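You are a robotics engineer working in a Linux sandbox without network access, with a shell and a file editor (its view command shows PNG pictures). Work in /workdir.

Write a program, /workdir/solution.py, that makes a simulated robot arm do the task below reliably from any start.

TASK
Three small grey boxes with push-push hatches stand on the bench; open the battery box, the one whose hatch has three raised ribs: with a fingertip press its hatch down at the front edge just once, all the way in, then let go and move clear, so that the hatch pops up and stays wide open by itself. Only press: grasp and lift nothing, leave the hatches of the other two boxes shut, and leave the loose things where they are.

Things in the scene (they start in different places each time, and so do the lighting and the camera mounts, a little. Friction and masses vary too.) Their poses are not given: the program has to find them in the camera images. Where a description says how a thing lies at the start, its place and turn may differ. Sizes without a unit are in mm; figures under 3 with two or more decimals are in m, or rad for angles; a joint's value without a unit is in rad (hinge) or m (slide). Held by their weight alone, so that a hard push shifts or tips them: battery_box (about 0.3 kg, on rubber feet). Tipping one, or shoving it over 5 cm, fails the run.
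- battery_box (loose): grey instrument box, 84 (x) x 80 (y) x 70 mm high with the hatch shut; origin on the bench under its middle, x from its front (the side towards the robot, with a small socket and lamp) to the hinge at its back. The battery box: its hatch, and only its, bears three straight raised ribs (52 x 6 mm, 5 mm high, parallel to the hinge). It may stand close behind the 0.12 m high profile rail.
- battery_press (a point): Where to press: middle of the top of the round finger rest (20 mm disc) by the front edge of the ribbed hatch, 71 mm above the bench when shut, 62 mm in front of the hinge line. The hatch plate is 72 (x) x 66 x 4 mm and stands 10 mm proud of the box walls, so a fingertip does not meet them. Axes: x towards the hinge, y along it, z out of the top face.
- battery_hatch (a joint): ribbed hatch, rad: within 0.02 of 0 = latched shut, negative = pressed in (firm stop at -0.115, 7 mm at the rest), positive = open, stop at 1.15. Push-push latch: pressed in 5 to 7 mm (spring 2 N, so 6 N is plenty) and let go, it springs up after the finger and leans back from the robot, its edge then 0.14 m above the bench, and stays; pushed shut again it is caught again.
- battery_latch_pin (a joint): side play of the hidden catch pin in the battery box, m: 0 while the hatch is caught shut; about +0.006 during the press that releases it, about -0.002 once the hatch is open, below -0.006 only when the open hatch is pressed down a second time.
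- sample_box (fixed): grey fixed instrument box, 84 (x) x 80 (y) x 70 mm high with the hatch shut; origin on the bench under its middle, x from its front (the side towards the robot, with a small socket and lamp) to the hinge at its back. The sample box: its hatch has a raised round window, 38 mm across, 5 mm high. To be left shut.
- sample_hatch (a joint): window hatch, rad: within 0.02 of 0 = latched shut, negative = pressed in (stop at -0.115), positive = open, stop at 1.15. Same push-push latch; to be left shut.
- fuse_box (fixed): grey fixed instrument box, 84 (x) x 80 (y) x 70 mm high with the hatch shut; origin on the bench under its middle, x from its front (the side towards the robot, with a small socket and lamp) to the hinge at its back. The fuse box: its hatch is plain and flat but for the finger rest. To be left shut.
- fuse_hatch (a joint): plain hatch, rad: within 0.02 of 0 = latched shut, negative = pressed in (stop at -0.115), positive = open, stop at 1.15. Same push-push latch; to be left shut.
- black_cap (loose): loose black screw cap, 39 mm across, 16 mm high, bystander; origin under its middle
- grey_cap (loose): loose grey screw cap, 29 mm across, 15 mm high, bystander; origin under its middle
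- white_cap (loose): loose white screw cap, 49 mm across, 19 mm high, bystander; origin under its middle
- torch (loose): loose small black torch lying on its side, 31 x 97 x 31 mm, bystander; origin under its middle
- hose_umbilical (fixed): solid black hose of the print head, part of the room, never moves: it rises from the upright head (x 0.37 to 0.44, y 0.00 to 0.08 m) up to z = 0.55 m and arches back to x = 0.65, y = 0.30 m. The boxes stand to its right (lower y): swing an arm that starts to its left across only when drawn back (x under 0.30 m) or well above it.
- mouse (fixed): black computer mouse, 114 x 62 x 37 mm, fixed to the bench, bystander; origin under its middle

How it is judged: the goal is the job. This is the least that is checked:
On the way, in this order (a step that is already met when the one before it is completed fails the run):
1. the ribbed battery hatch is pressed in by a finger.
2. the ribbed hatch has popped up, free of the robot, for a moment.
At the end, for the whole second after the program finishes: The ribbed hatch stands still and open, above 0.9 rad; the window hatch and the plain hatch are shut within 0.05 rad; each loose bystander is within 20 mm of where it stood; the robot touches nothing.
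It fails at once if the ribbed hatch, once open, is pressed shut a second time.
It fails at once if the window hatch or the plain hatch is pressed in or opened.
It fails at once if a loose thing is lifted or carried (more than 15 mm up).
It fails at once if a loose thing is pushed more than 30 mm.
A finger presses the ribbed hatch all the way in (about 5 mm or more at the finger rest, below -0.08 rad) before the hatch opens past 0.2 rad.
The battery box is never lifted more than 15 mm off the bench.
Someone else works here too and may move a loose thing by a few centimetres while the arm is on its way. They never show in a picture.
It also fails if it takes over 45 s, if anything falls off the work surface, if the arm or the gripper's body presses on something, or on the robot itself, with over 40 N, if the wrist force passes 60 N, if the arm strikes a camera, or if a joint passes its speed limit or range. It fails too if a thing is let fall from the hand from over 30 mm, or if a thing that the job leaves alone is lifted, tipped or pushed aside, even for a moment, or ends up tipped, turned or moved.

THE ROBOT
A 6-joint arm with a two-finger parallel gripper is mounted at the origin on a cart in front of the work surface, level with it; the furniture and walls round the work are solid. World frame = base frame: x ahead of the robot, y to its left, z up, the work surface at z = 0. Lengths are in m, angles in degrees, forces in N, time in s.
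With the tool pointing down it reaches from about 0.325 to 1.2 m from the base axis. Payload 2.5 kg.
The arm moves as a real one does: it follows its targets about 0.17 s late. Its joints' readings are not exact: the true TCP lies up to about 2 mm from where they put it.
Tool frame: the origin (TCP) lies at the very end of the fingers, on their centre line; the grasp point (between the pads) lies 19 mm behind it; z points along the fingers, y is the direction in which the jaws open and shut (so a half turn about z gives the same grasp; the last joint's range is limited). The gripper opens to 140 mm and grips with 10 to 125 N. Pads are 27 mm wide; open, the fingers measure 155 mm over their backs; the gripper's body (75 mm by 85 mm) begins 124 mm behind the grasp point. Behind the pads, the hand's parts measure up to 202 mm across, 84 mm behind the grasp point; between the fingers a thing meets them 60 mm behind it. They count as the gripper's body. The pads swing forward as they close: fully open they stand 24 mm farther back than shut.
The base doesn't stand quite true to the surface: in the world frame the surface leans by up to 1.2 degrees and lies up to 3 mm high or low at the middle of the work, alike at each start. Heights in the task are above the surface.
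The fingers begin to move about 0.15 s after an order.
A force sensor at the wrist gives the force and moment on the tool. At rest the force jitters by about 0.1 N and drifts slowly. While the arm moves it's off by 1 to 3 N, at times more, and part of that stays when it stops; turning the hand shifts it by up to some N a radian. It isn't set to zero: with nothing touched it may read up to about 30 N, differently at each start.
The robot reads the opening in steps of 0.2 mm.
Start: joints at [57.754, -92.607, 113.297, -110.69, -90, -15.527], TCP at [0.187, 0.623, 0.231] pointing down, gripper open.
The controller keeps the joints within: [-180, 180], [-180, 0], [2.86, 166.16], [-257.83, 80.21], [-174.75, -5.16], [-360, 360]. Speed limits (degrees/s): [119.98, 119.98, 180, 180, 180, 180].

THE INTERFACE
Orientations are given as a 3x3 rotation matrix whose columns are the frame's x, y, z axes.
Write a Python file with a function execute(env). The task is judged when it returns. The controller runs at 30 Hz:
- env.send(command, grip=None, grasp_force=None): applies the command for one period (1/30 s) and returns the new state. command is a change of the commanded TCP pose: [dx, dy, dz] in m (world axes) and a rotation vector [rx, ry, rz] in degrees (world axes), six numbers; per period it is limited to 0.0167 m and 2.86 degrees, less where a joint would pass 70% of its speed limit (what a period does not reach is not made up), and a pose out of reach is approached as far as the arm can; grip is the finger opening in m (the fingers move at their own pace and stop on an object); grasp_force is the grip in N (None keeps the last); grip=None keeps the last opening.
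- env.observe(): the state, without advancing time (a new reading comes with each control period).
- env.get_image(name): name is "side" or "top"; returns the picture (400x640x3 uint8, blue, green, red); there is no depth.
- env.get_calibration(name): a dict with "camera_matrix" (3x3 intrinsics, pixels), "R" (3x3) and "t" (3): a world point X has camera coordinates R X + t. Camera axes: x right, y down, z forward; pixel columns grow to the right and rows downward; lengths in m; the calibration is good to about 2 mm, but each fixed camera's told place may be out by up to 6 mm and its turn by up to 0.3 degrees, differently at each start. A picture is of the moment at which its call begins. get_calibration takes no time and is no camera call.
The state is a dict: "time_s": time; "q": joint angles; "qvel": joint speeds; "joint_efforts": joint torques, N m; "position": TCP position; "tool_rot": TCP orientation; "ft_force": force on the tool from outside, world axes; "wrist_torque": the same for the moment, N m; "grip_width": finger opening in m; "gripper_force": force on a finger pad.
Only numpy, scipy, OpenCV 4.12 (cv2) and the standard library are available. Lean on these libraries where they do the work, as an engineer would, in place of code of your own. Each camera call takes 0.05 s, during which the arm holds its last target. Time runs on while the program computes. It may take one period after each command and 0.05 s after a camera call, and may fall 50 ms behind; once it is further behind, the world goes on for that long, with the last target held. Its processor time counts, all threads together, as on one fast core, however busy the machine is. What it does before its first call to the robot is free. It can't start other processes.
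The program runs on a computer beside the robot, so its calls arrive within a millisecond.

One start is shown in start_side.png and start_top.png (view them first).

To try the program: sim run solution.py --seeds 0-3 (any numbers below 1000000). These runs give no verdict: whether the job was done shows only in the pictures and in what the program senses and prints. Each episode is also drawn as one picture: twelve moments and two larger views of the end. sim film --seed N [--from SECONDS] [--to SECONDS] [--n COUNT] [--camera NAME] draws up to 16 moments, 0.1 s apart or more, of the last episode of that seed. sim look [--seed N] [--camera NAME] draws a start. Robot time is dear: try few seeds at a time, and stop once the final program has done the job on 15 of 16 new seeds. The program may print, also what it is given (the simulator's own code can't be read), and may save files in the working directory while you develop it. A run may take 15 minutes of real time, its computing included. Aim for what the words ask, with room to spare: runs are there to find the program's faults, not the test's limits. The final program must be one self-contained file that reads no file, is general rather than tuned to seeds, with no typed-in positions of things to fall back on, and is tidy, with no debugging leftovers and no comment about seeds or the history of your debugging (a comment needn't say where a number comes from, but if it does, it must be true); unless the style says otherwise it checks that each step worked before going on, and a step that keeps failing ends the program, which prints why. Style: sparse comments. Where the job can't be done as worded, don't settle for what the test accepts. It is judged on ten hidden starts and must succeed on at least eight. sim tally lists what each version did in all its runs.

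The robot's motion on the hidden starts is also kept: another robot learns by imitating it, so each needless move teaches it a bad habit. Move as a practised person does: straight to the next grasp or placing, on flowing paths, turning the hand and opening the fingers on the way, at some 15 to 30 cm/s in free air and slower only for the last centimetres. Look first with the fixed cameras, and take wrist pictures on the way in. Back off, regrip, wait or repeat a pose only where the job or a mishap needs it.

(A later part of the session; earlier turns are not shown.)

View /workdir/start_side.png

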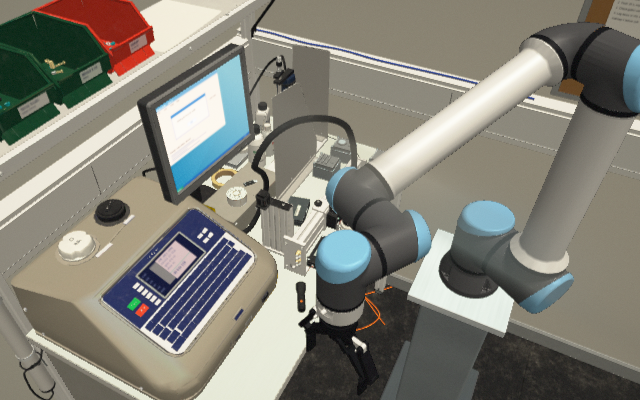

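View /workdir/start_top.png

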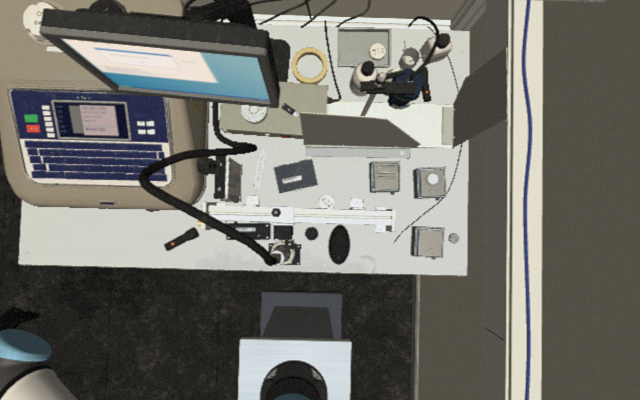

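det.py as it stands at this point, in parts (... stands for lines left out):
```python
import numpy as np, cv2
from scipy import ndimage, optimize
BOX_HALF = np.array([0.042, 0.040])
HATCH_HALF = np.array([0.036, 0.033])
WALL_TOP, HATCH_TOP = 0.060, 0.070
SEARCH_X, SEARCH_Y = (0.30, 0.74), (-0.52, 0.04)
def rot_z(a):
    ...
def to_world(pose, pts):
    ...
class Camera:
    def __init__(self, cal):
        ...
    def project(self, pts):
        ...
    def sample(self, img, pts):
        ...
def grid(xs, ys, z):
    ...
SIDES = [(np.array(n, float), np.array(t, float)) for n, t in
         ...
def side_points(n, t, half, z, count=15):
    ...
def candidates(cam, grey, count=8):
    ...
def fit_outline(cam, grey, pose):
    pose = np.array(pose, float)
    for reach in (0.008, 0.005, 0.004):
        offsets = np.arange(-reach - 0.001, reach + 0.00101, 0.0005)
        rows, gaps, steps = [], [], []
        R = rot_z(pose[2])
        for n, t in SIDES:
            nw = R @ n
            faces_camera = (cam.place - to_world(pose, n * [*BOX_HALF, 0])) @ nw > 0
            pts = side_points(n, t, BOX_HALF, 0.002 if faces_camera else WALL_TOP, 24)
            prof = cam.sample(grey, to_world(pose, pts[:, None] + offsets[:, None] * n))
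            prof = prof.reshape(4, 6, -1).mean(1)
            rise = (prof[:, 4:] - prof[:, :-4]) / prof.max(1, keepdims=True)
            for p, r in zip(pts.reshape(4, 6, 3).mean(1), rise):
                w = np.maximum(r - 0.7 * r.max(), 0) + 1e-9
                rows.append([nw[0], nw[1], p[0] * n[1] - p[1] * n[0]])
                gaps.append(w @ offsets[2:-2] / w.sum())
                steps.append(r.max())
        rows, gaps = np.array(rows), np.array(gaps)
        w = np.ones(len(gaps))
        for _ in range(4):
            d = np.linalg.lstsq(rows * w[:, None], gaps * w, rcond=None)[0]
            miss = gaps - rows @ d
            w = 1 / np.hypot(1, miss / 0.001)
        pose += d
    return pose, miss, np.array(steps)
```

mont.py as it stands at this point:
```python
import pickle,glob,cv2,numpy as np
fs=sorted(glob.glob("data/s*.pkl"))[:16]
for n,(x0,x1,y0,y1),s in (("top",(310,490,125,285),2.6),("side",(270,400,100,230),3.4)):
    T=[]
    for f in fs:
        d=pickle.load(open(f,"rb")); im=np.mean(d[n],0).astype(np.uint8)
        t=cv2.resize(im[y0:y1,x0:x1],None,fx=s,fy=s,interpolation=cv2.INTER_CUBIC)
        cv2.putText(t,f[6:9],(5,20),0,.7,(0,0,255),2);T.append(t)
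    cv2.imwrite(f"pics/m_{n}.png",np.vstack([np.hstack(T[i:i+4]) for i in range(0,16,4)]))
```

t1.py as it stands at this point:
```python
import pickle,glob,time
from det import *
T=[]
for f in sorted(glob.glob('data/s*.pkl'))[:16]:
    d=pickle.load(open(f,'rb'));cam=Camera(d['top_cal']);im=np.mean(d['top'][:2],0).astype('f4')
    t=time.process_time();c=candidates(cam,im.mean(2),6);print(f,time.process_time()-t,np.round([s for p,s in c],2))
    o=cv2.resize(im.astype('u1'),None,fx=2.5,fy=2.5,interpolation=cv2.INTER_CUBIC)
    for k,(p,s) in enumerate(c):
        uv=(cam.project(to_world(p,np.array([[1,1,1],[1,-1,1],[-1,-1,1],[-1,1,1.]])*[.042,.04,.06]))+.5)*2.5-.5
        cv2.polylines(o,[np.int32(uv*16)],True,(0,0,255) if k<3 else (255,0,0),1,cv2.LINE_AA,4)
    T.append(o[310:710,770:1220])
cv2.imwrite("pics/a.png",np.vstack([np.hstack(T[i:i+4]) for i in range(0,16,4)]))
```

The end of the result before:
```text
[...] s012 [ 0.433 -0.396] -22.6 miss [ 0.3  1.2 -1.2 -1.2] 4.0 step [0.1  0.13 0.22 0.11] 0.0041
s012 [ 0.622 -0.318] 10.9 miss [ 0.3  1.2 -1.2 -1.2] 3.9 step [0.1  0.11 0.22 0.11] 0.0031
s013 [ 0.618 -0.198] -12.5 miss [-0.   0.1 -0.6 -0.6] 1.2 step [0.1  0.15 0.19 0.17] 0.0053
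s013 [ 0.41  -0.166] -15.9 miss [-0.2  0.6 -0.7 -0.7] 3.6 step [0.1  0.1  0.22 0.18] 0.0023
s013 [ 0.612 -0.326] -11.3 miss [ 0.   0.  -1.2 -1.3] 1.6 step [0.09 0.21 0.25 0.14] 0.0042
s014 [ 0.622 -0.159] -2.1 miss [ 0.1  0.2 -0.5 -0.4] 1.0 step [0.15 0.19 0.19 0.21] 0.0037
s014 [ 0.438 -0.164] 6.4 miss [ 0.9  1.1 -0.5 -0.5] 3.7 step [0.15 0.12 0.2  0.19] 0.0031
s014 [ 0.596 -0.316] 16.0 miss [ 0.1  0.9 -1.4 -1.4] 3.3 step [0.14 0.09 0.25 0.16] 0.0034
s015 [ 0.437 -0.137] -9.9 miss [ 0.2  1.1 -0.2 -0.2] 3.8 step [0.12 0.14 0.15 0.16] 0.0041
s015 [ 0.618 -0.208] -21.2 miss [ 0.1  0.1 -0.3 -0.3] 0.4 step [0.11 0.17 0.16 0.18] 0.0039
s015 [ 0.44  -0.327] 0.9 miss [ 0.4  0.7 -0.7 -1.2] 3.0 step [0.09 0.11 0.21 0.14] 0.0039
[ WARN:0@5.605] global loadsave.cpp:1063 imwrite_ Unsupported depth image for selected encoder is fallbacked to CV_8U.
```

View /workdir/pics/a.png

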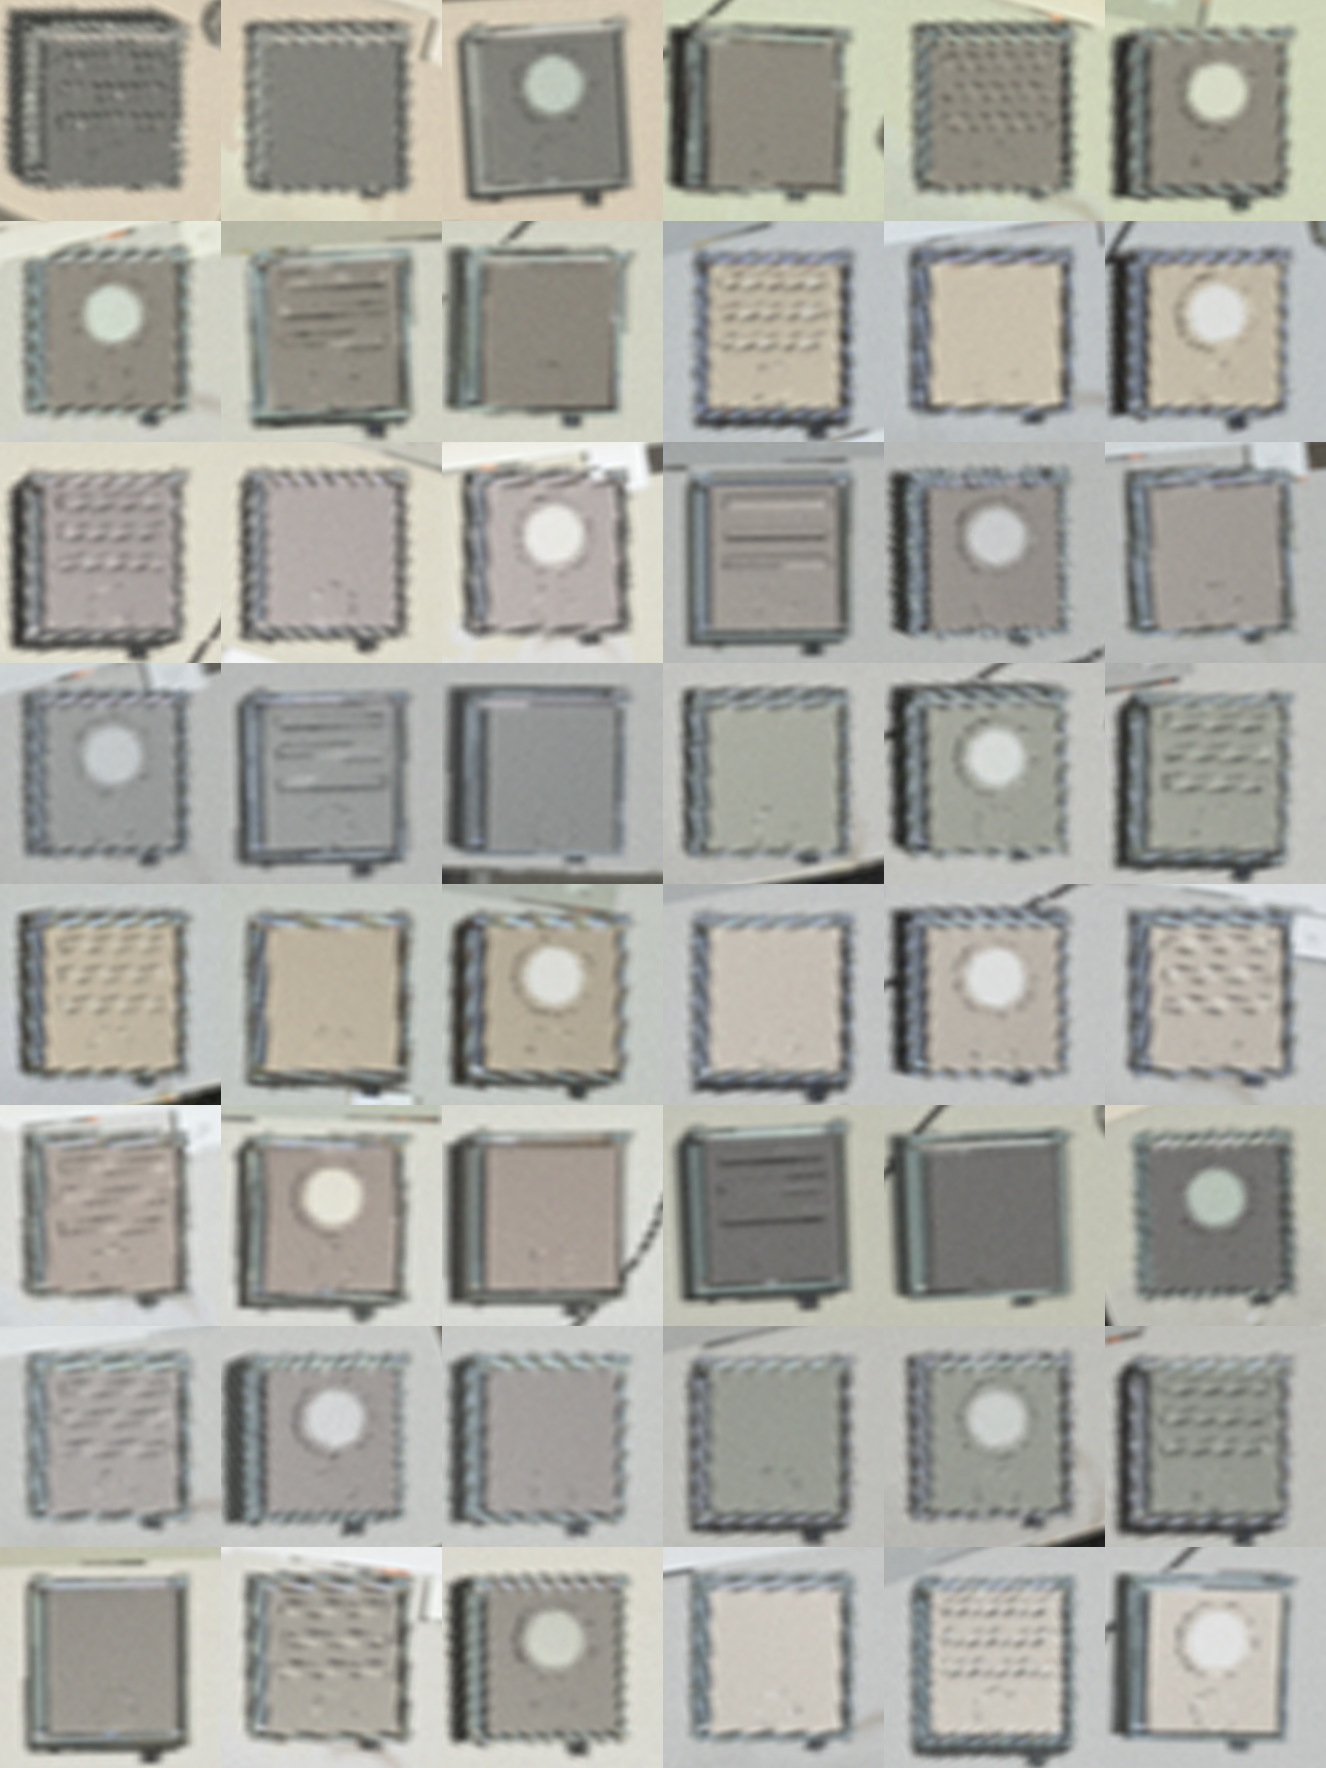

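```bash
cd /workdir; python3 - <<'E'
import re
s=open('det.py').read()
s=s.replace("0.002 if faces_camera","0.007 if faces_camera")
s=s.replace("""                w = np.maximum(r - 0.7""","""                if n[0] < 0 and -0.03 < p[1] < 0:
                    continue
                w = np.maximum(r - 0.7""")
s+='''
def hatch_marks(cam, grey, pose):
    xs, ys = np.arange(-0.013, 0.0291, 0.001), np.arange(-0.022, 0.0221, 0.001)
    pts = grid(xs, ys, HATCH_TOP + 0.003)
    patch = cam.sample(grey, to_world(pose, pts))
    r = np.hypot(pts[..., 0] - 0.012, pts[..., 1])
    level = np.median(patch)
    window = (np.median(patch[r < 0.011]) - np.median(patch[r > 0.020])) / level
    fine = patch - cv2.GaussianBlur(patch, (0, 0), 4)
    return level, window, fine.std()
'''
open('det.py','w').write(s)
E
cat > t3.py <<'E'
import pickle,glob,time
from det import *
np.set_printoptions(suppress=True,linewidth=200)
T=[[],[],[]]
for f in sorted(glob.glob('data/s*.pkl')):
    d=pickle.load(open(f,'rb'));cam=Camera(d['top_cal']);im=np.mean(d['top'][:2],0).astype('f4');g=im.mean(2)
    B=[]
    for p,s in candidates(cam,g,3):
        q,m,st=fit_outline(cam,g,p);B.append((*hatch_marks(cam,g,q),q,np.abs(m).max()))
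    B.sort(key=lambda b:b[1]);B[:2]=sorted(B[:2],key=lambda b:b[2])
    print(f[5:9],*[np.round([*b[:3],b[4]*1e3],2) for b in B],np.round(B[1][3],3))
    a=np.arange(.055,-.0551,-.00025)
    for k in range(3):T[k].append(cam.sample(im,to_world(B[k][3],grid(a,a,.07))).clip(0,255))
o=np.hstack([np.mean(t,0) for t in T]);o2=np.hstack([np.mean([np.abs(i-cv2.GaussianBlur(i,(0,0),10)) for i in t],0) for t in T])*15
cv2.imwrite("pics/a.png",np.vstack([o,o2]).clip(0,255).astype('u1'))
E
python3 t3.py
cat det.py > explore.py; cat >> explore.py <<'E'
import pickle,os
from scipy.interpolate import BSpline
from scipy.spatial.transform import Rotation as Ro, Slerp
def execute(env):
    cv2.setNumThreads(1)
    cal={n:env.get_calibration(n) for n in('top','side')};cam=Camera(cal['top'])
    g=np.mean([env.get_image('top') for _ in range(2)],(0,3)).astype('f4')
    B=[]
    for p,s in candidates(cam,g,3):
        q,m,st=fit_outline(cam,g,p);B.append((*hatch_marks(cam,g,q),q))
    B.sort(key=lambda b:b[1]);pose=max(B[:2],key=lambda b:b[2])[3]
    tip=to_world(pose,np.array([-.028,0,.071]));print(pose,tip)
    s=env.observe();p0=s['position'];R0=s['tool_rot']
    R1=rot_z(pose[2])@np.array([[1,0,0],[0,-1,0],[0,0,-1.]])
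    C=np.array([p0,[.24,.3,.28],[.27,.05,.28],[.28,-.16,.28],[*tip[:2],.26],tip+[0,0,.12],tip+[0,0,.025]])
    k=np.r_[[0]*3,np.linspace(0,1,len(C)-2),[1]*3];P=BSpline(k,C,3)(np.linspace(0,1,500))
    L=np.r_[0,np.cumsum(np.linalg.norm(np.diff(P,axis=0),axis=1))]
    sl=Slerp([0,1],Ro.from_matrix([R0,R1]));cp=p0.copy();cR=Ro.from_matrix(R0);l=0;v=0;log=[];i=0
    while l<L[-1]-1e-4:
        v=min(v+.5/30,.2,np.sqrt(.3*(L[-1]-l)));l=min(l+v/30,L[-1])
        p=np.array([np.interp(l,L,P[:,j]) for j in range(3)]);R=sl(min(1,l/L[-1]/.8))
        s=env.send([*(p-cp),*(R*cR.inv()).as_rotvec(degrees=True)],grip=0.);cp,cR=p,R;i+=1
        im={n:env.get_image(n) for n in('top','side')} if i%10==0 else None
        log.append((s,p,im))
    for i in range(30):
        s=env.send([0]*6);log.append((s,p,{n:env.get_image(n) for n in('top','side')} if i%10==9 else None))
    print(s['position']-p,s['q'],s['time_s'])
    pickle.dump((cal,pose,log),open(f"ex/e{len(os.listdir('ex')):02d}.pkl","wb"))
E
mkdir -p ex; sim run explore.py --seeds 0-3
```

View /workdir/pics/a.png

```text
s000 [127.99   0.     1.01   0.71] [118.45  -0.     6.48   1.85] [126.77   0.55  10.24   3.36] [ 0.422 -0.392  0.434]
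s001 [135.58   0.     0.98   1.52] [134.2   -0.     6.88   0.62] [138.33   0.54  11.1    1.43] [ 0.429 -0.134  0.268]
s002 [133.18  -0.     1.01   3.47] [134.85  -0.02   9.02   4.28] [141.02   0.5    9.79   1.26] [ 0.632 -0.133 -0.067]
s003 [188.15  -0.     1.02   0.67] [172.76   0.    10.89   1.33] [183.     0.23   8.68   1.1 ] [ 0.617 -0.132 -0.288]
s004 [172.3   -0.     1.04   1.03] [157.55  -0.     9.96   1.11] [179.38   0.3    9.37   1.67] [ 0.595 -0.342 -0.25 ]
s005 [155.62  -0.     0.96   1.48] [148.38  -0.     9.5    1.18] [146.75   0.4    9.32   1.69] [ 0.621 -0.168 -0.039]
s006 [145.82   0.01   0.98   1.42] [150.69   0.03   8.73   1.59] [155.58   0.3    7.24   0.83] [ 0.604 -0.25   0.002]
s007 [164.96   0.     0.99   1.36] [151.42  -0.    10.29   1.88] [160.78   0.36   9.33   1.51] [ 0.622 -0.305 -0.163]
s008 [174.18  -0.     0.93   0.71] [173.78   0.01   8.7    0.81] [167.12   0.33   9.     3.83] [ 0.407 -0.197 -0.225]
s009 [189.16  -0.     1.     0.67] [180.96   0.01  12.07   1.53] [179.58   0.26   8.62   1.66] [ 0.443 -0.18   0.174]
s010 [157.13  -0.01   1.03   1.26] [162.93   0.     7.27   0.68] [159.77   0.4    9.84   1.64] [ 0.437 -0.171 -0.119]
s011 [112.     0.     1.07   2.21] [110.71   0.01   7.03   3.83] [115.22   0.64   9.98   1.18] [ 0.594 -0.25  -0.026]
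s012 [158.46  -0.     0.92   1.14] [163.59   0.     8.1    1.26] [159.65   0.35   9.32   0.9 ] [ 0.448 -0.144 -0.148]
s013 [150.77   0.     1.06   0.8 ] [140.95   0.     9.2    1.16] [152.53   0.35   8.39   0.91] [ 0.612 -0.325 -0.191]
s014 [147.3   -0.01   1.03   0.87] [161.09  -0.    11.03   2.61] [150.12   0.36   8.99   1.32] [ 0.438 -0.164  0.115]
s015 [198.87   0.     0.89   0.55] [188.66   0.    10.76   0.62] [200.7    0.13   7.84   1.96] [ 0.618 -0.208 -0.367]
seed 0: stopped at 7.54 s: the arm or the gripper's body pressed on something with over 40 N (gripper body on trunking_right_c0) (7.54 s, 0.12 s of it while the program computed)
  peaks (forces smoothed over 0.04 s; joint_speed as a share of its limit): {'wrist_N': 48.06, 'joint_speed': 0.39}
  printed:
    [ 0.42184706 -0.39169862  0.43372246] [ 0.39643965 -0.40346566  0.071     ]
seed 1: ran (10.32 s, 0.09 s of it while the program computed)
  peaks (forces smoothed over 0.04 s; joint_speed as a share of its limit): {'wrist_N': 1.65, 'joint_speed': 0.39}
  printed:
    [ 0.4291355  -0.13404333  0.26814431] [ 0.4021361  -0.14146172  0.071     ]
    [ 6.61417522e-06  2.88875518e-05 -9.80193922e-06] [ -43.46913738 -110.85885728  142.24950802 -121.39014524  -89.99754619
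      -58.83152809] 8.925
seed 2: ran (11.28 s, 0.08 s of it while the program computed)
  peaks (forces smoothed over 0.04 s; joint_speed as a share of its limit): {'wrist_N': 1.64, 'joint_speed': 0.39}; upsets: ['battery_box was moved 19 mm at 7.5 s']
  printed:
    [ 0.63246336 -0.13260046 -0.06708322] [ 0.60452634 -0.13072353  0.071     ]
    [-1.65179345e-05 -1.78704039e-06 -4.26640425e-05] [ -28.54219751  -88.79556493  125.01668964 -126.2159114   -89.99989512
      -24.69483189] 9.8833
seed 3: ran (11.68 s, 0.12 s of it while the program computed)
  peaks (forces smoothed over 0.04 s; joint_speed as a share of its limit): {'wrist_N': 1.67, 'joint_speed': 0.39}; upsets: ['battery_box was moved 25 mm at 7.0 s']
  printed:
    [ 0.59543031 -0.3416633  -0.24953345] [ 0.56829754 -0.33474864  0.071     ]
    [-2.62155412e-06 -8.70837539e-06 -1.59381638e-05] [ -45.79599142  -84.95306061  120.89552148 -125.94029751  -90.0014309
      -31.4974986 ] 10.2833
seed 0 drawn, picture: /workdir/pics/film_20_0.png
seed 1 drawn, picture: /workdir/pics/film_20_1.png
seed 2 drawn, picture: /workdir/pics/film_20_2.png
seed 3 drawn, picture: /workdir/pics/film_20_3.png
4 run
```

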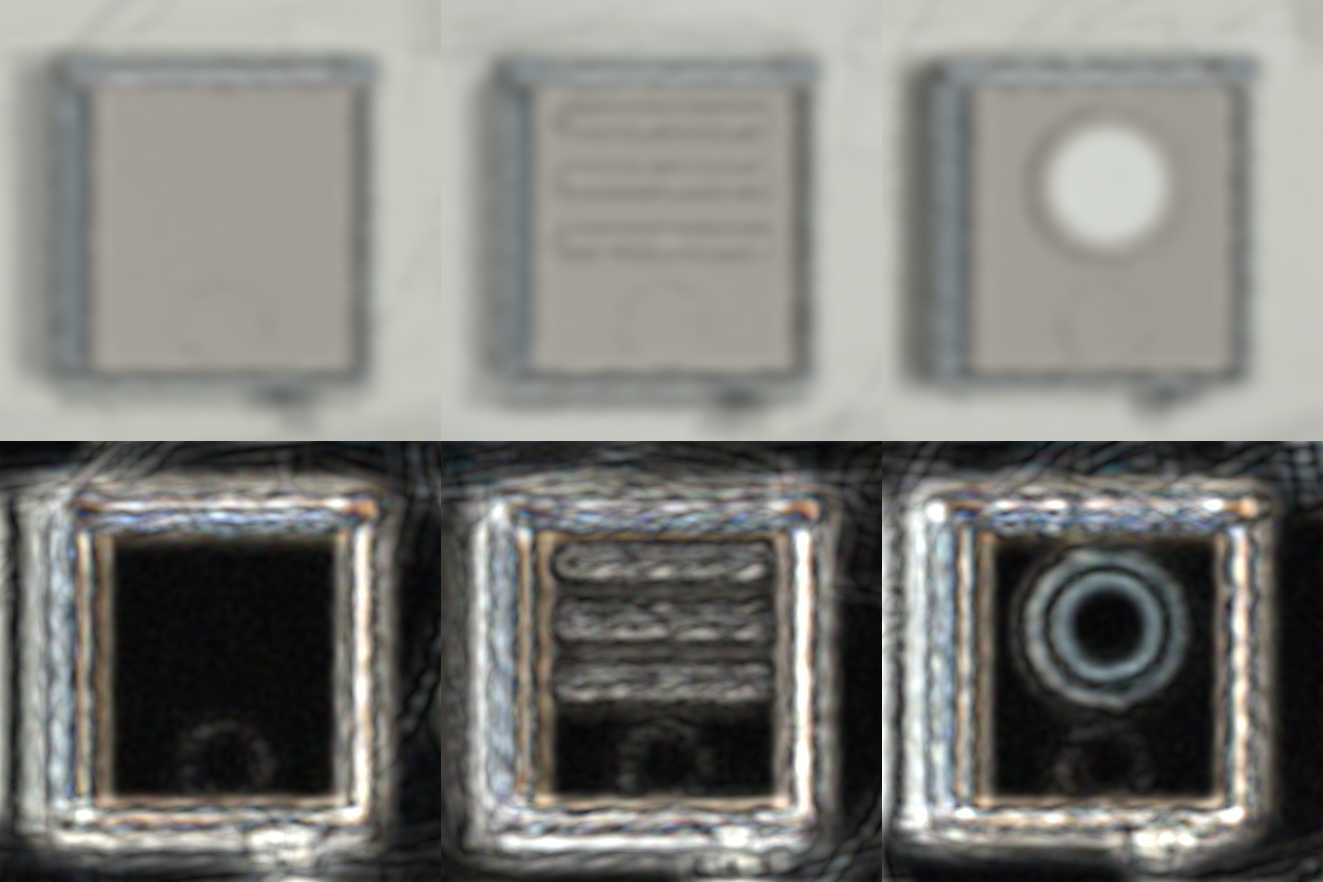

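View /workdir/pics/film_20_0.png

```bash
cd /workdir; ls ex; cat > t4.py <<'E'
import pickle,glob,sys
from det import *
np.set_printoptions(suppress=True,linewidth=200,precision=3)
rows=[]
for f in sorted(glob.glob('ex/e*.pkl')):
    cal,pose,log=pickle.load(open(f,'rb'));L=[l for l in log if l[2]][-12:-2];print(f,pose)
    tip=to_world(pose,np.array([-.026,0,.071]))
    for n,(x0,y0) in(('top',(300,110)),('side',(250,70))):
        r=[]
        for s,p,im in L[1:]:
            o=im[n][y0:y0+200,x0:x0+210].copy();cv2.putText(o,f"{s['time_s']:.1f} d{np.linalg.norm(s['position']-tip):.2f}",(2,12),0,.45,(0,0,255));r.append(o)
            if n=='top':print(round(s['time_s'],2),s['position'],s['position']-tip,s['ft_force'])
        rows.append(np.hstack(r))
cv2.imwrite('pics/a.png',np.vstack(rows))
E
python3 t4.py
```

View /workdir/pics/a.png

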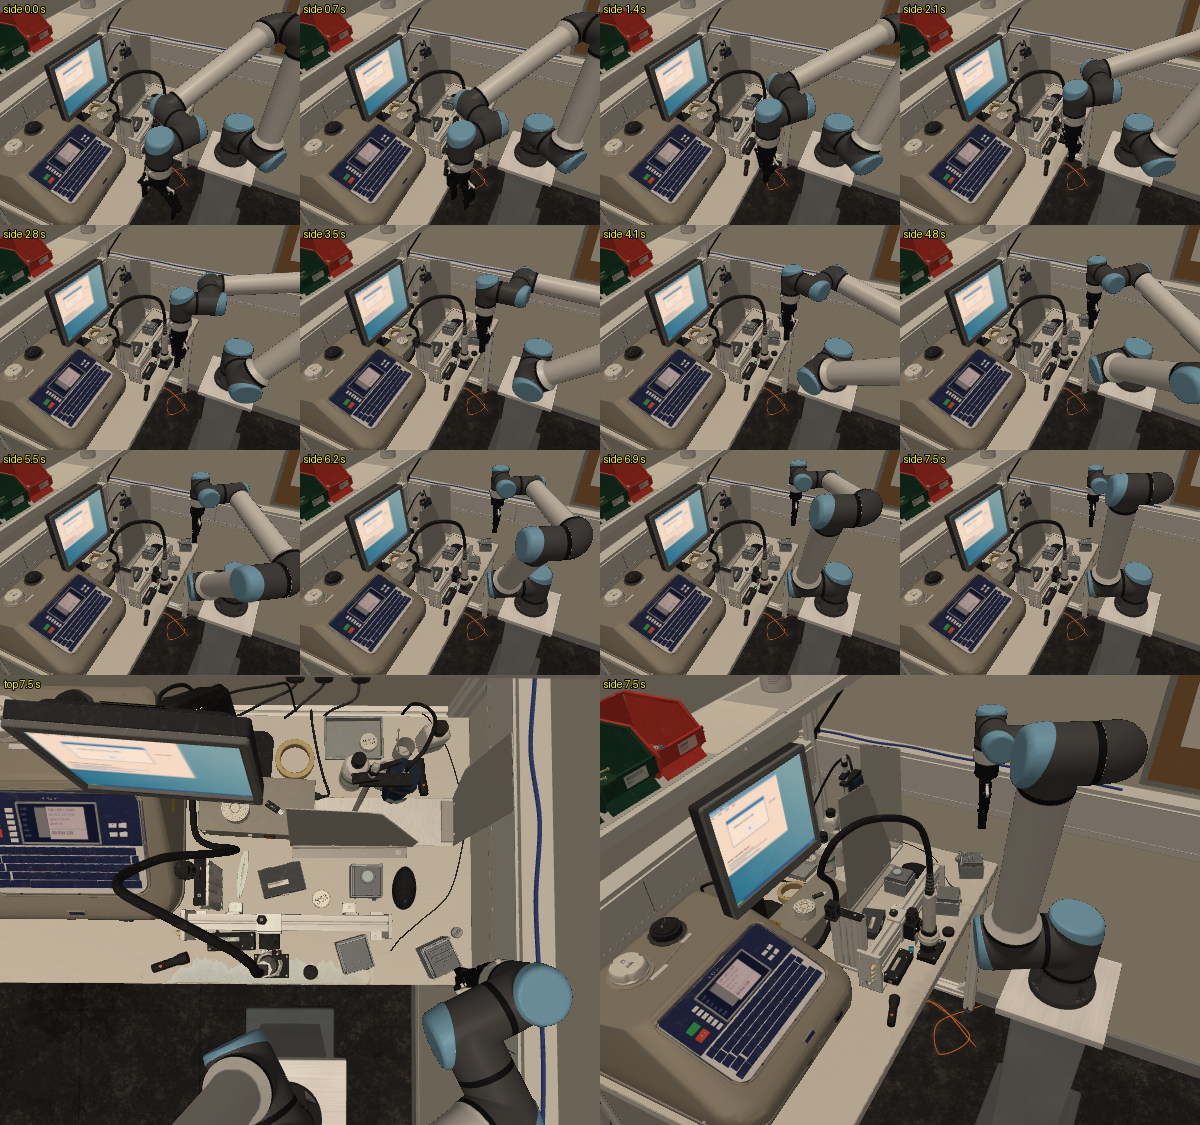

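```text
e00.pkl
e01.pkl
e02.pkl
ex/e00.pkl [ 0.429 -0.134  0.268]
4.42 [0.269 0.033 0.28 ] [-0.135  0.174  0.209] [ 0.2   -8.031 -2.203]
4.86 [ 0.276 -0.033  0.28 ] [-0.129  0.108  0.209] [ 0.339 -6.43  -3.035]
5.29 [ 0.289 -0.098  0.278] [-0.115  0.043  0.207] [-1.068 -8.088 -3.476]
5.72 [ 0.332 -0.143  0.27 ] [-0.072 -0.002  0.199] [-0.721 -7.545 -3.605]
6.16 [ 0.386 -0.144  0.238] [-0.018 -0.003  0.167] [ 1.279 -6.799 -3.163]
6.59 [ 0.401 -0.142  0.18 ] [-0.003 -0.001  0.109] [-0.481 -7.327 -3.547]
7.03 [ 0.402 -0.142  0.135] [-0.002 -0.001  0.064] [-0.354 -7.381 -3.222]
7.46 [ 0.402 -0.141  0.107] [-0.002 -0.001  0.036] [ 0.114 -7.393 -2.748]
8.06 [ 0.402 -0.141  0.096] [-0.002 -0.     0.025] [-0.216 -7.212 -3.073]
ex/e01.pkl [ 0.595 -0.342 -0.25 ]
5.75 [ 0.328 -0.155  0.277] [-0.243  0.181  0.206] [3.846 0.091 0.855]
6.18 [ 0.373 -0.203  0.273] [-0.197  0.133  0.202] [ 3.917 -1.639  0.401]
6.62 [ 0.425 -0.244  0.268] [-0.145  0.091  0.197] [3.651 0.084 0.735]
7.05 [ 0.48  -0.281  0.258] [-0.09   0.054  0.187] [ 4.15  -0.463  0.446]
7.48 [ 0.534 -0.314  0.238] [-0.036  0.021  0.167] [ 4.542 -0.207  1.212]
7.92 [ 0.564 -0.332  0.189] [-0.007  0.003  0.118] [ 3.211 -0.717  1.008]
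8.35 [ 0.568 -0.335  0.142] [-0.002  0.001  0.071] [ 4.042 -0.731  0.495]
8.78 [ 0.568 -0.335  0.11 ] [-0.002  0.     0.039] [ 3.151 -0.551 -0.114]
9.42 [ 0.568 -0.335  0.096] [-0.002  0.     0.025] [ 3.324 -0.64   0.118]
ex/e02.pkl [ 0.632 -0.133 -0.067]
5.28 [ 0.304 -0.093  0.279] [-0.303  0.037  0.208] [ -1.015  -3.203 -11.012]
5.72 [ 0.357 -0.13   0.276] [-0.249  0.001  0.205] [ -0.152  -3.856 -10.195]
6.15 [ 0.423 -0.14   0.27 ] [-0.184 -0.009  0.199] [ -1.357  -2.14  -10.989]
6.58 [ 0.489 -0.14   0.262] [-0.118 -0.009  0.191] [ -0.274  -3.709 -11.38 ]
7.02 [ 0.553 -0.136  0.245] [-0.054 -0.005  0.174] [ -0.165  -2.863 -10.535]
7.45 [ 0.596 -0.132  0.201] [-0.01  -0.001  0.13 ] [ -0.124  -3.695 -10.536]
7.88 [ 0.604 -0.131  0.15 ] [-0.003 -0.     0.079] [ -1.345  -4.038 -10.5  ]
8.32 [ 0.605 -0.131  0.116] [-0.002  0.     0.045] [ -0.879  -2.872 -10.99 ]
9.02 [ 0.605 -0.131  0.096] [-0.002  0.     0.025] [ -0.794  -3.14  -10.852]
```

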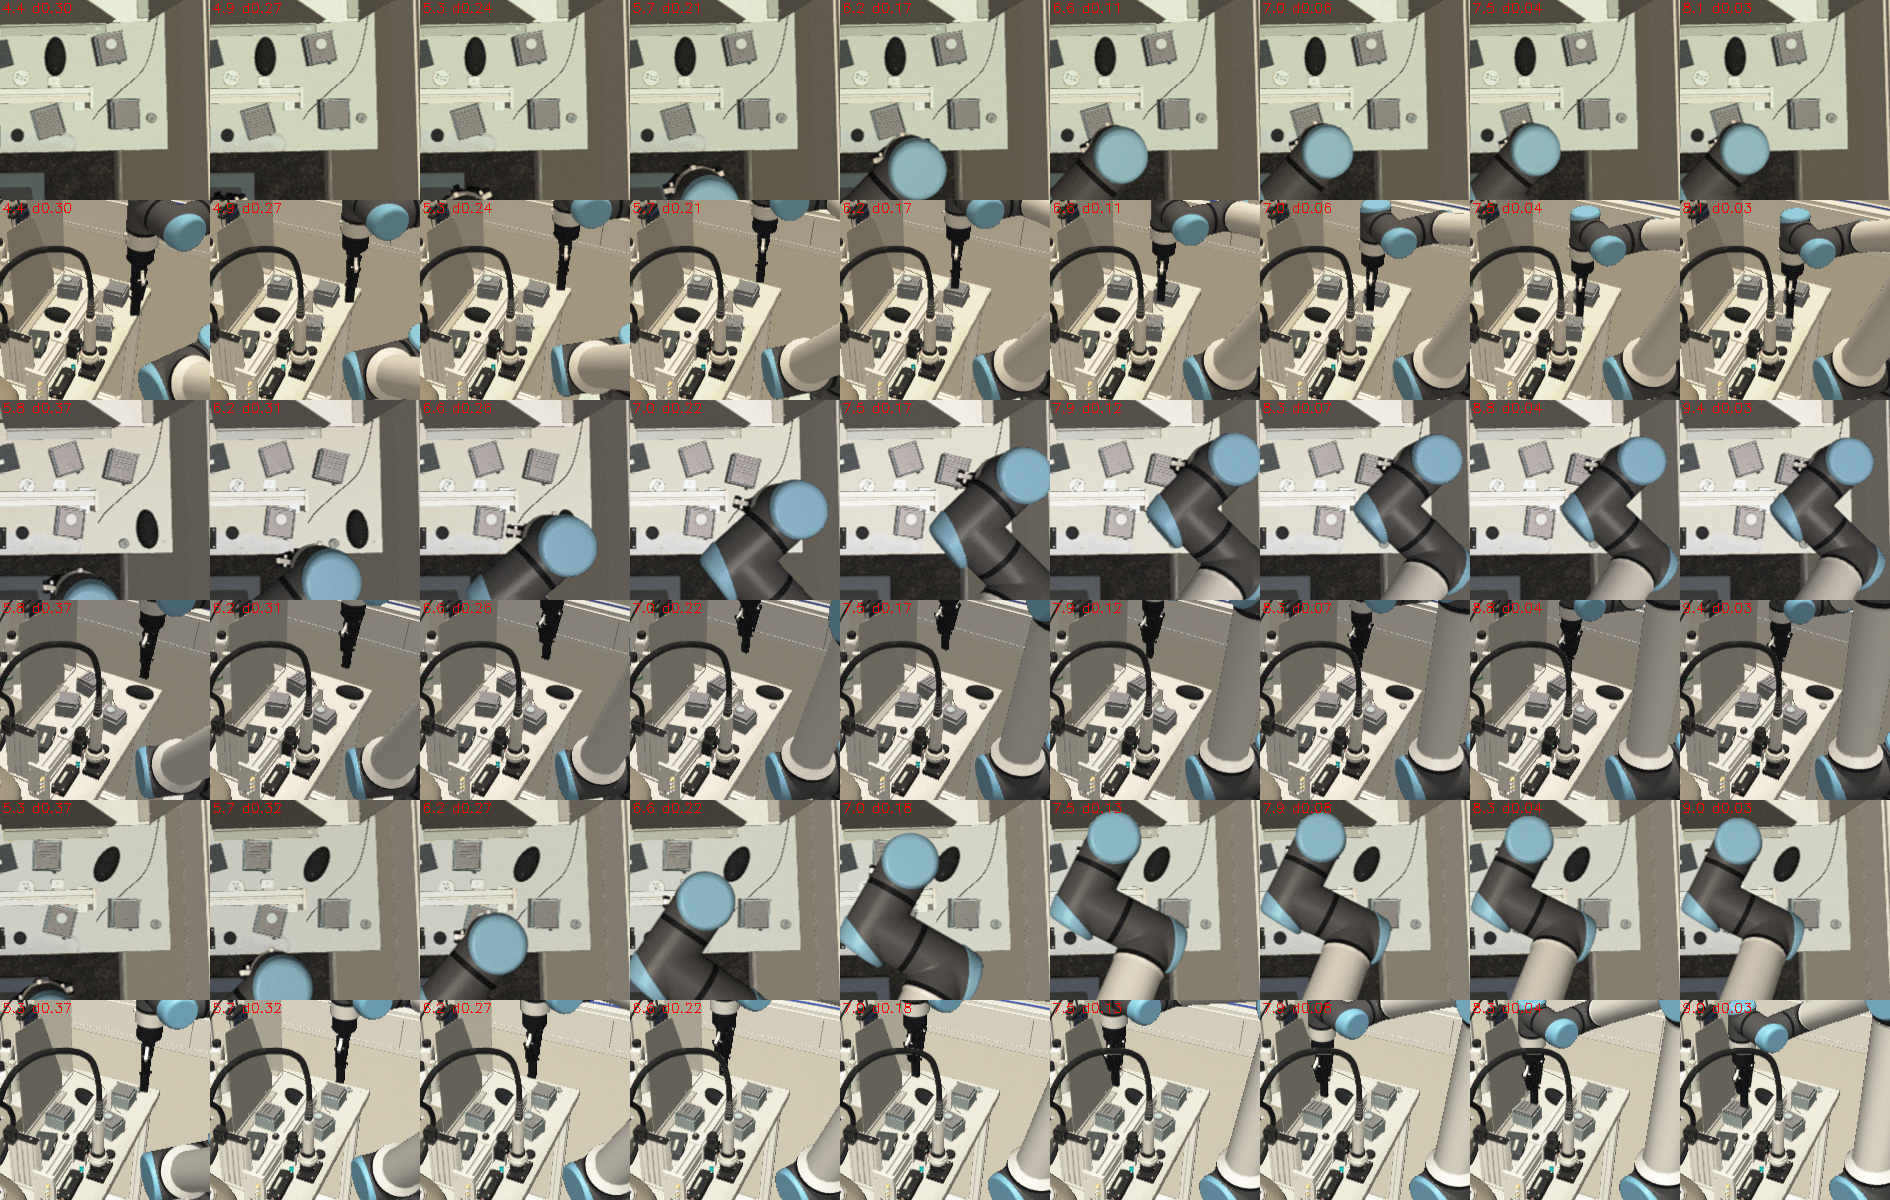

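```bash
cd /workdir; cat > t5.py <<'E'
import pickle,glob,sys
from det import *
rows=[]
for f in ('ex/e01.pkl','ex/e02.pkl'):
    cal,pose,log=pickle.load(open(f,'rb'));L=[l for l in log if l[2]][-12:-3]
    for n in('top','side'):
        u,v=Camera(cal[n]).project(np.array([*pose[:2],.05])).astype(int);r=[]
        for s,p,im in L:
            o=cv2.resize(im[n][v-26:v+26,u-26:u+26],None,fx=4,fy=4,interpolation=cv2.INTER_CUBIC);cv2.putText(o,f"{s['time_s']:.2f}",(2,15),0,.6,(0,0,255))
            uv=(Camera(cal[n]).project(to_world(pose,np.array([[1,1,1],[1,-1,1],[-1,-1,1],[-1,1,1.]])*[.036,.033,.07]))-[u-26,v-26]+.5)*4-.5
            cv2.polylines(o,[np.int32(uv*16)],True,(0,0,255),1,cv2.LINE_AA,4);r.append(o)
        rows.append(np.hstack(r))
cv2.imwrite('pics/a.png',np.vstack(rows))
d=pickle.load(open('data/s005.pkl','rb'))
o=[]
for n,sl in(('top',np.s_[0:400,420:640]),('side',np.s_[0:400,240:560])):
    im=cv2.resize(d[n][0],None,fx=3,fy=3,interpolation=cv2.INTER_CUBIC)
    o.append(im[:,sl[1].start*3:sl[1].stop*3])
cv2.imwrite('pics/b.png',np.hstack(o))
E
python3 t5.py
```

View /workdir/pics/a.png

View /workdir/pics/b.png

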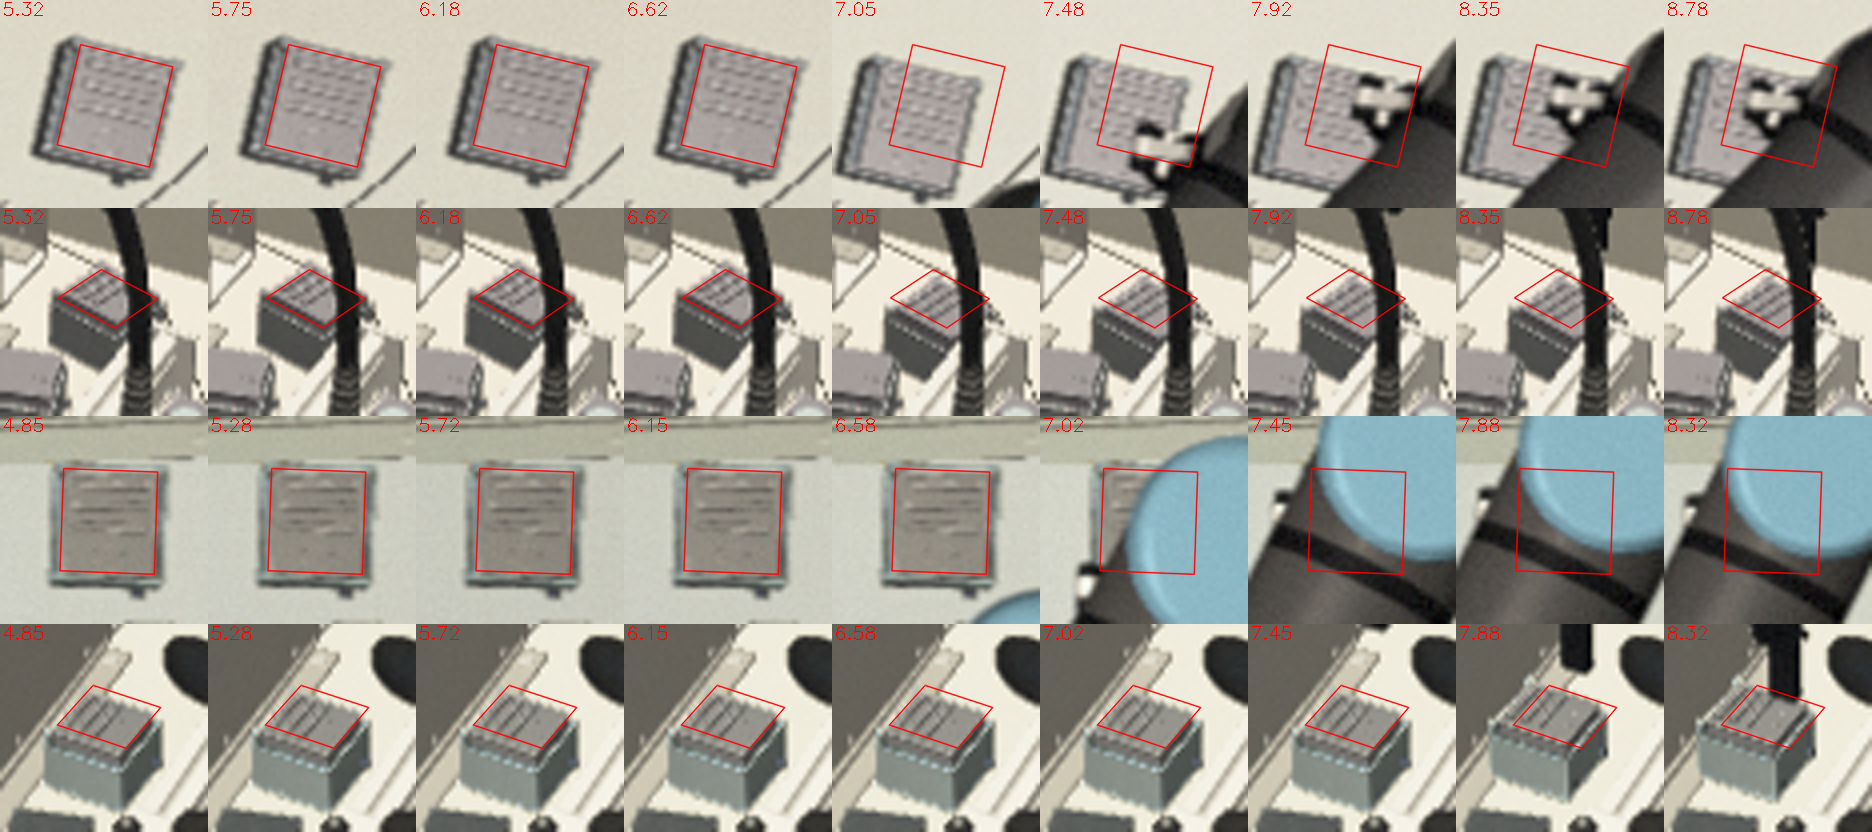

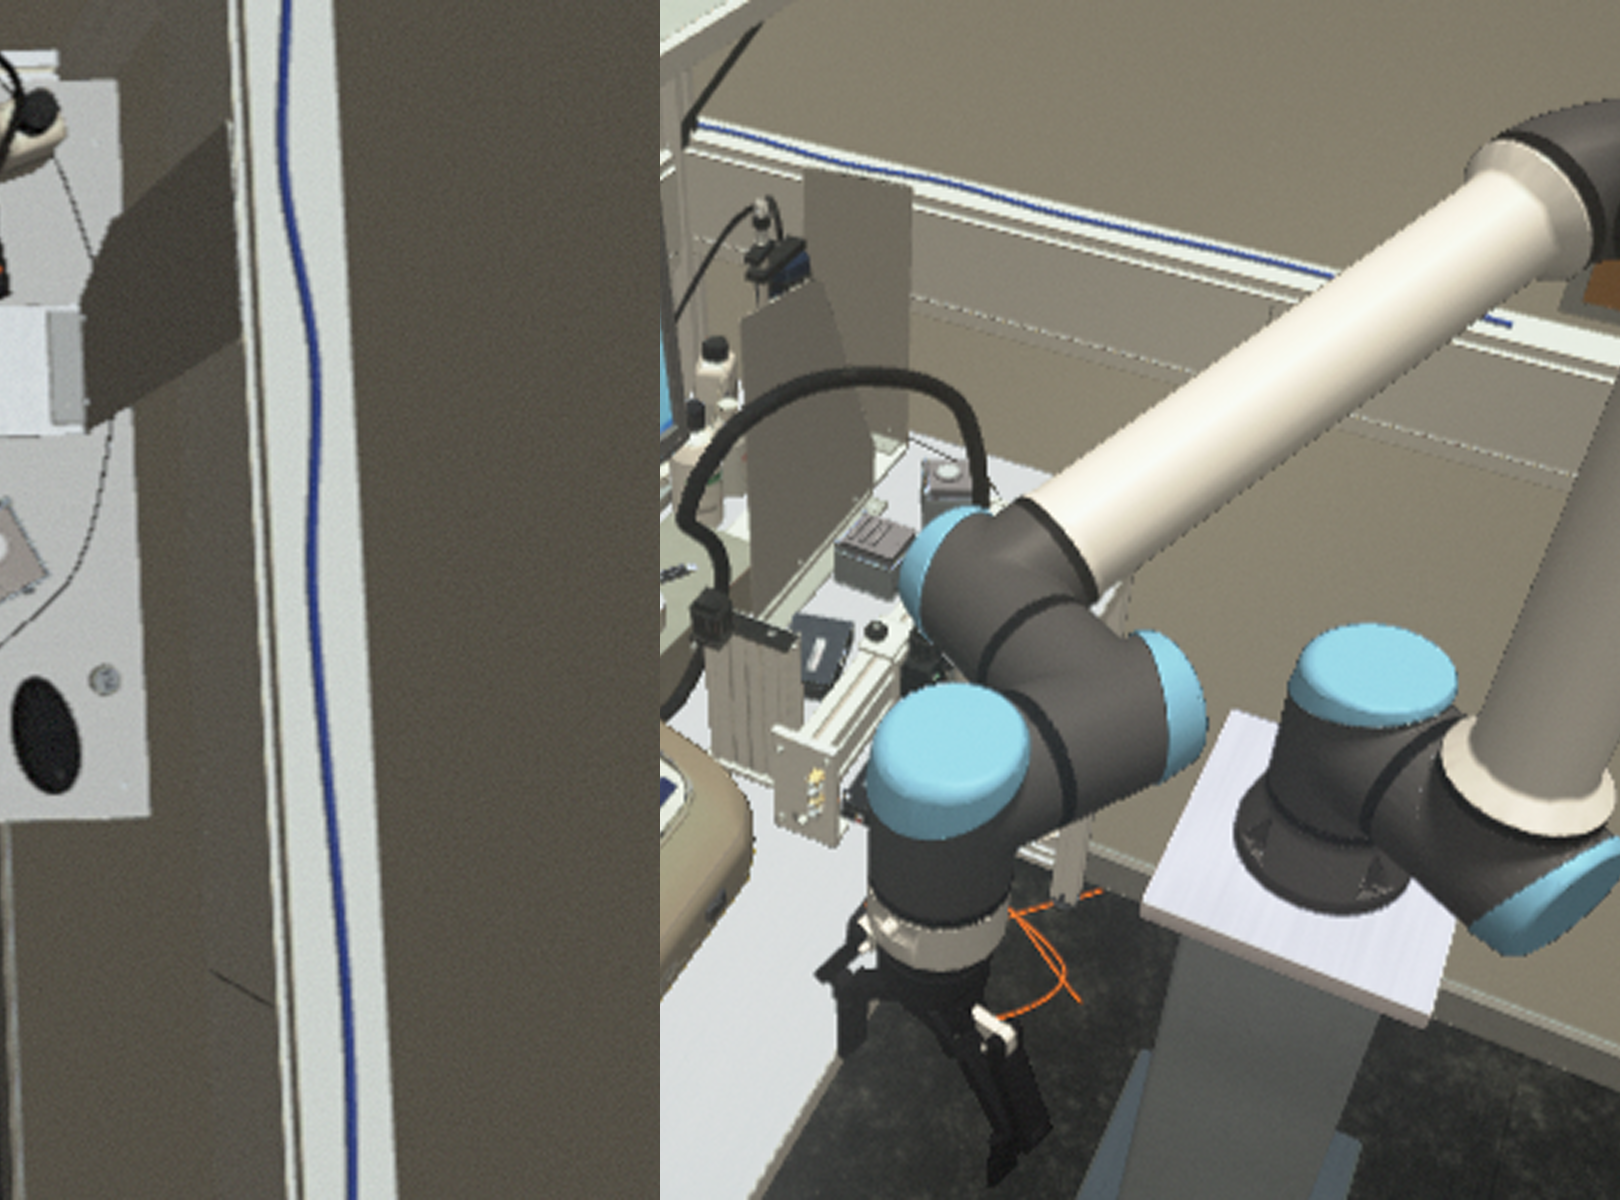

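```bash
cd /workdir; cat > t6.py <<'E'
import pickle,glob
from det import *
np.set_printoptions(suppress=True,precision=3)
d=pickle.load(open('data/s005.pkl','rb'));T,S=Camera(d['top_cal']),Camera(d['side_cal'])
def ray(c,uv): return c.R.T@np.linalg.solve(c.K,[*uv,1])
tp=lambda u,v:(420+(u+.5)/3-.5,(v+.5)/3-.5); sp=lambda u,v:(240+(u-660+.5)/3-.5,(v+.5)/3-.5)
def line(t1,t2,s1,s2):
    n=np.cross(ray(S,sp(*s1)),ray(S,sp(*s2)))
    for t in(t1,t2):
        r=ray(T,tp(*t));print(T.place+r*((S.place-T.place)@n)/(r@n),end=' ')
    print()
line((333,0),(398,1199),(700,117),(1610,338))
line((243,0),(297,1199),(915,192),(1610,365))
line((228,0),(283,1199),(915,218),(1610,397))
line((160,0),(215,1199),(915,300),(1570,476))
def pt(t,s):
    a,b=ray(T,t),ray(S,s);k=np.linalg.lstsq(np.c_[a,-b],S.place-T.place,rcond=None)[0];print(T.place+a*k[0],S.place+b*k[1])
pt(tp(243,340),sp(912,186))
f=lambda x,y:T.project(np.array([x,y,.07]))
pt(f(.785,.01),sp(742,320));pt(f(.775,-.232),sp(815,281));pt(f(.705,-.328),sp(872,450))
for x,y in((.523,-.1),(.482,-.1),(.52,-.258),(.463,-.25)):
    r=ray(T,f(x,y));print('rail',T.place+r*(.12-T.place[2])/r[2])
o=[]
for f in sorted(glob.glob('ex/e*.pkl')):
    cal,pose,log=pickle.load(open(f,'rb'));L=[l for l in log if l[2]]
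    for s,p,im in (L[3],L[6]):
        u,v=Camera(cal['side']).project(s['position']).astype(int)
        o.append(cv2.resize(cv2.copyMakeBorder(im['side'],0,50,0,0,0)[v-110:v+10,u-35:u+35],None,fx=4.5,fy=4.5,interpolation=cv2.INTER_CUBIC))
    print([(round(s['time_s'],1),round(s['grip_width'],3)) for s,p,im in L[:6]])
cv2.imwrite('pics/a.png',(255*(np.hstack(o)/255)**.5).astype('u1'))
E
python3 t6.py
```

View /workdir/pics/a.png

```text
[ 0.952 -0.518  0.388] [ 0.122 -0.513  0.386] 
[ 0.952 -0.452  0.392] [ 0.126 -0.442  0.393] 
[ 0.97  -0.457  0.354] [ 0.112 -0.449  0.352] 
[ 1.024 -0.448  0.239] [ 0.074 -0.438  0.246] 
[ 0.705 -0.431  0.411] [ 0.714 -0.427  0.411]
[ 0.702 -0.004  0.442] [ 0.704 -0.003  0.443]
[ 0.705 -0.184  0.398] [ 0.715 -0.179  0.399]
[ 0.704 -0.327  0.075] [ 0.712 -0.324  0.076]
rail [ 0.522 -0.098  0.12 ]
rail [ 0.482 -0.098  0.12 ]
rail [ 0.519 -0.25   0.12 ]
rail [ 0.464 -0.242  0.12 ]
[(0.5, 0.097), (1.0, 0.0), (1.4, 0.0), (1.8, 0.0), (2.3, 0.0), (2.7, 0.0)]
[(0.6, 0.097), (1.0, 0.0), (1.4, 0.0), (1.9, 0.0), (2.3, 0.0), (2.7, 0.0)]
[(0.5, 0.097), (0.9, 0.0), (1.4, 0.0), (1.8, 0.0), (2.2, 0.0), (2.7, 0.0)]
```

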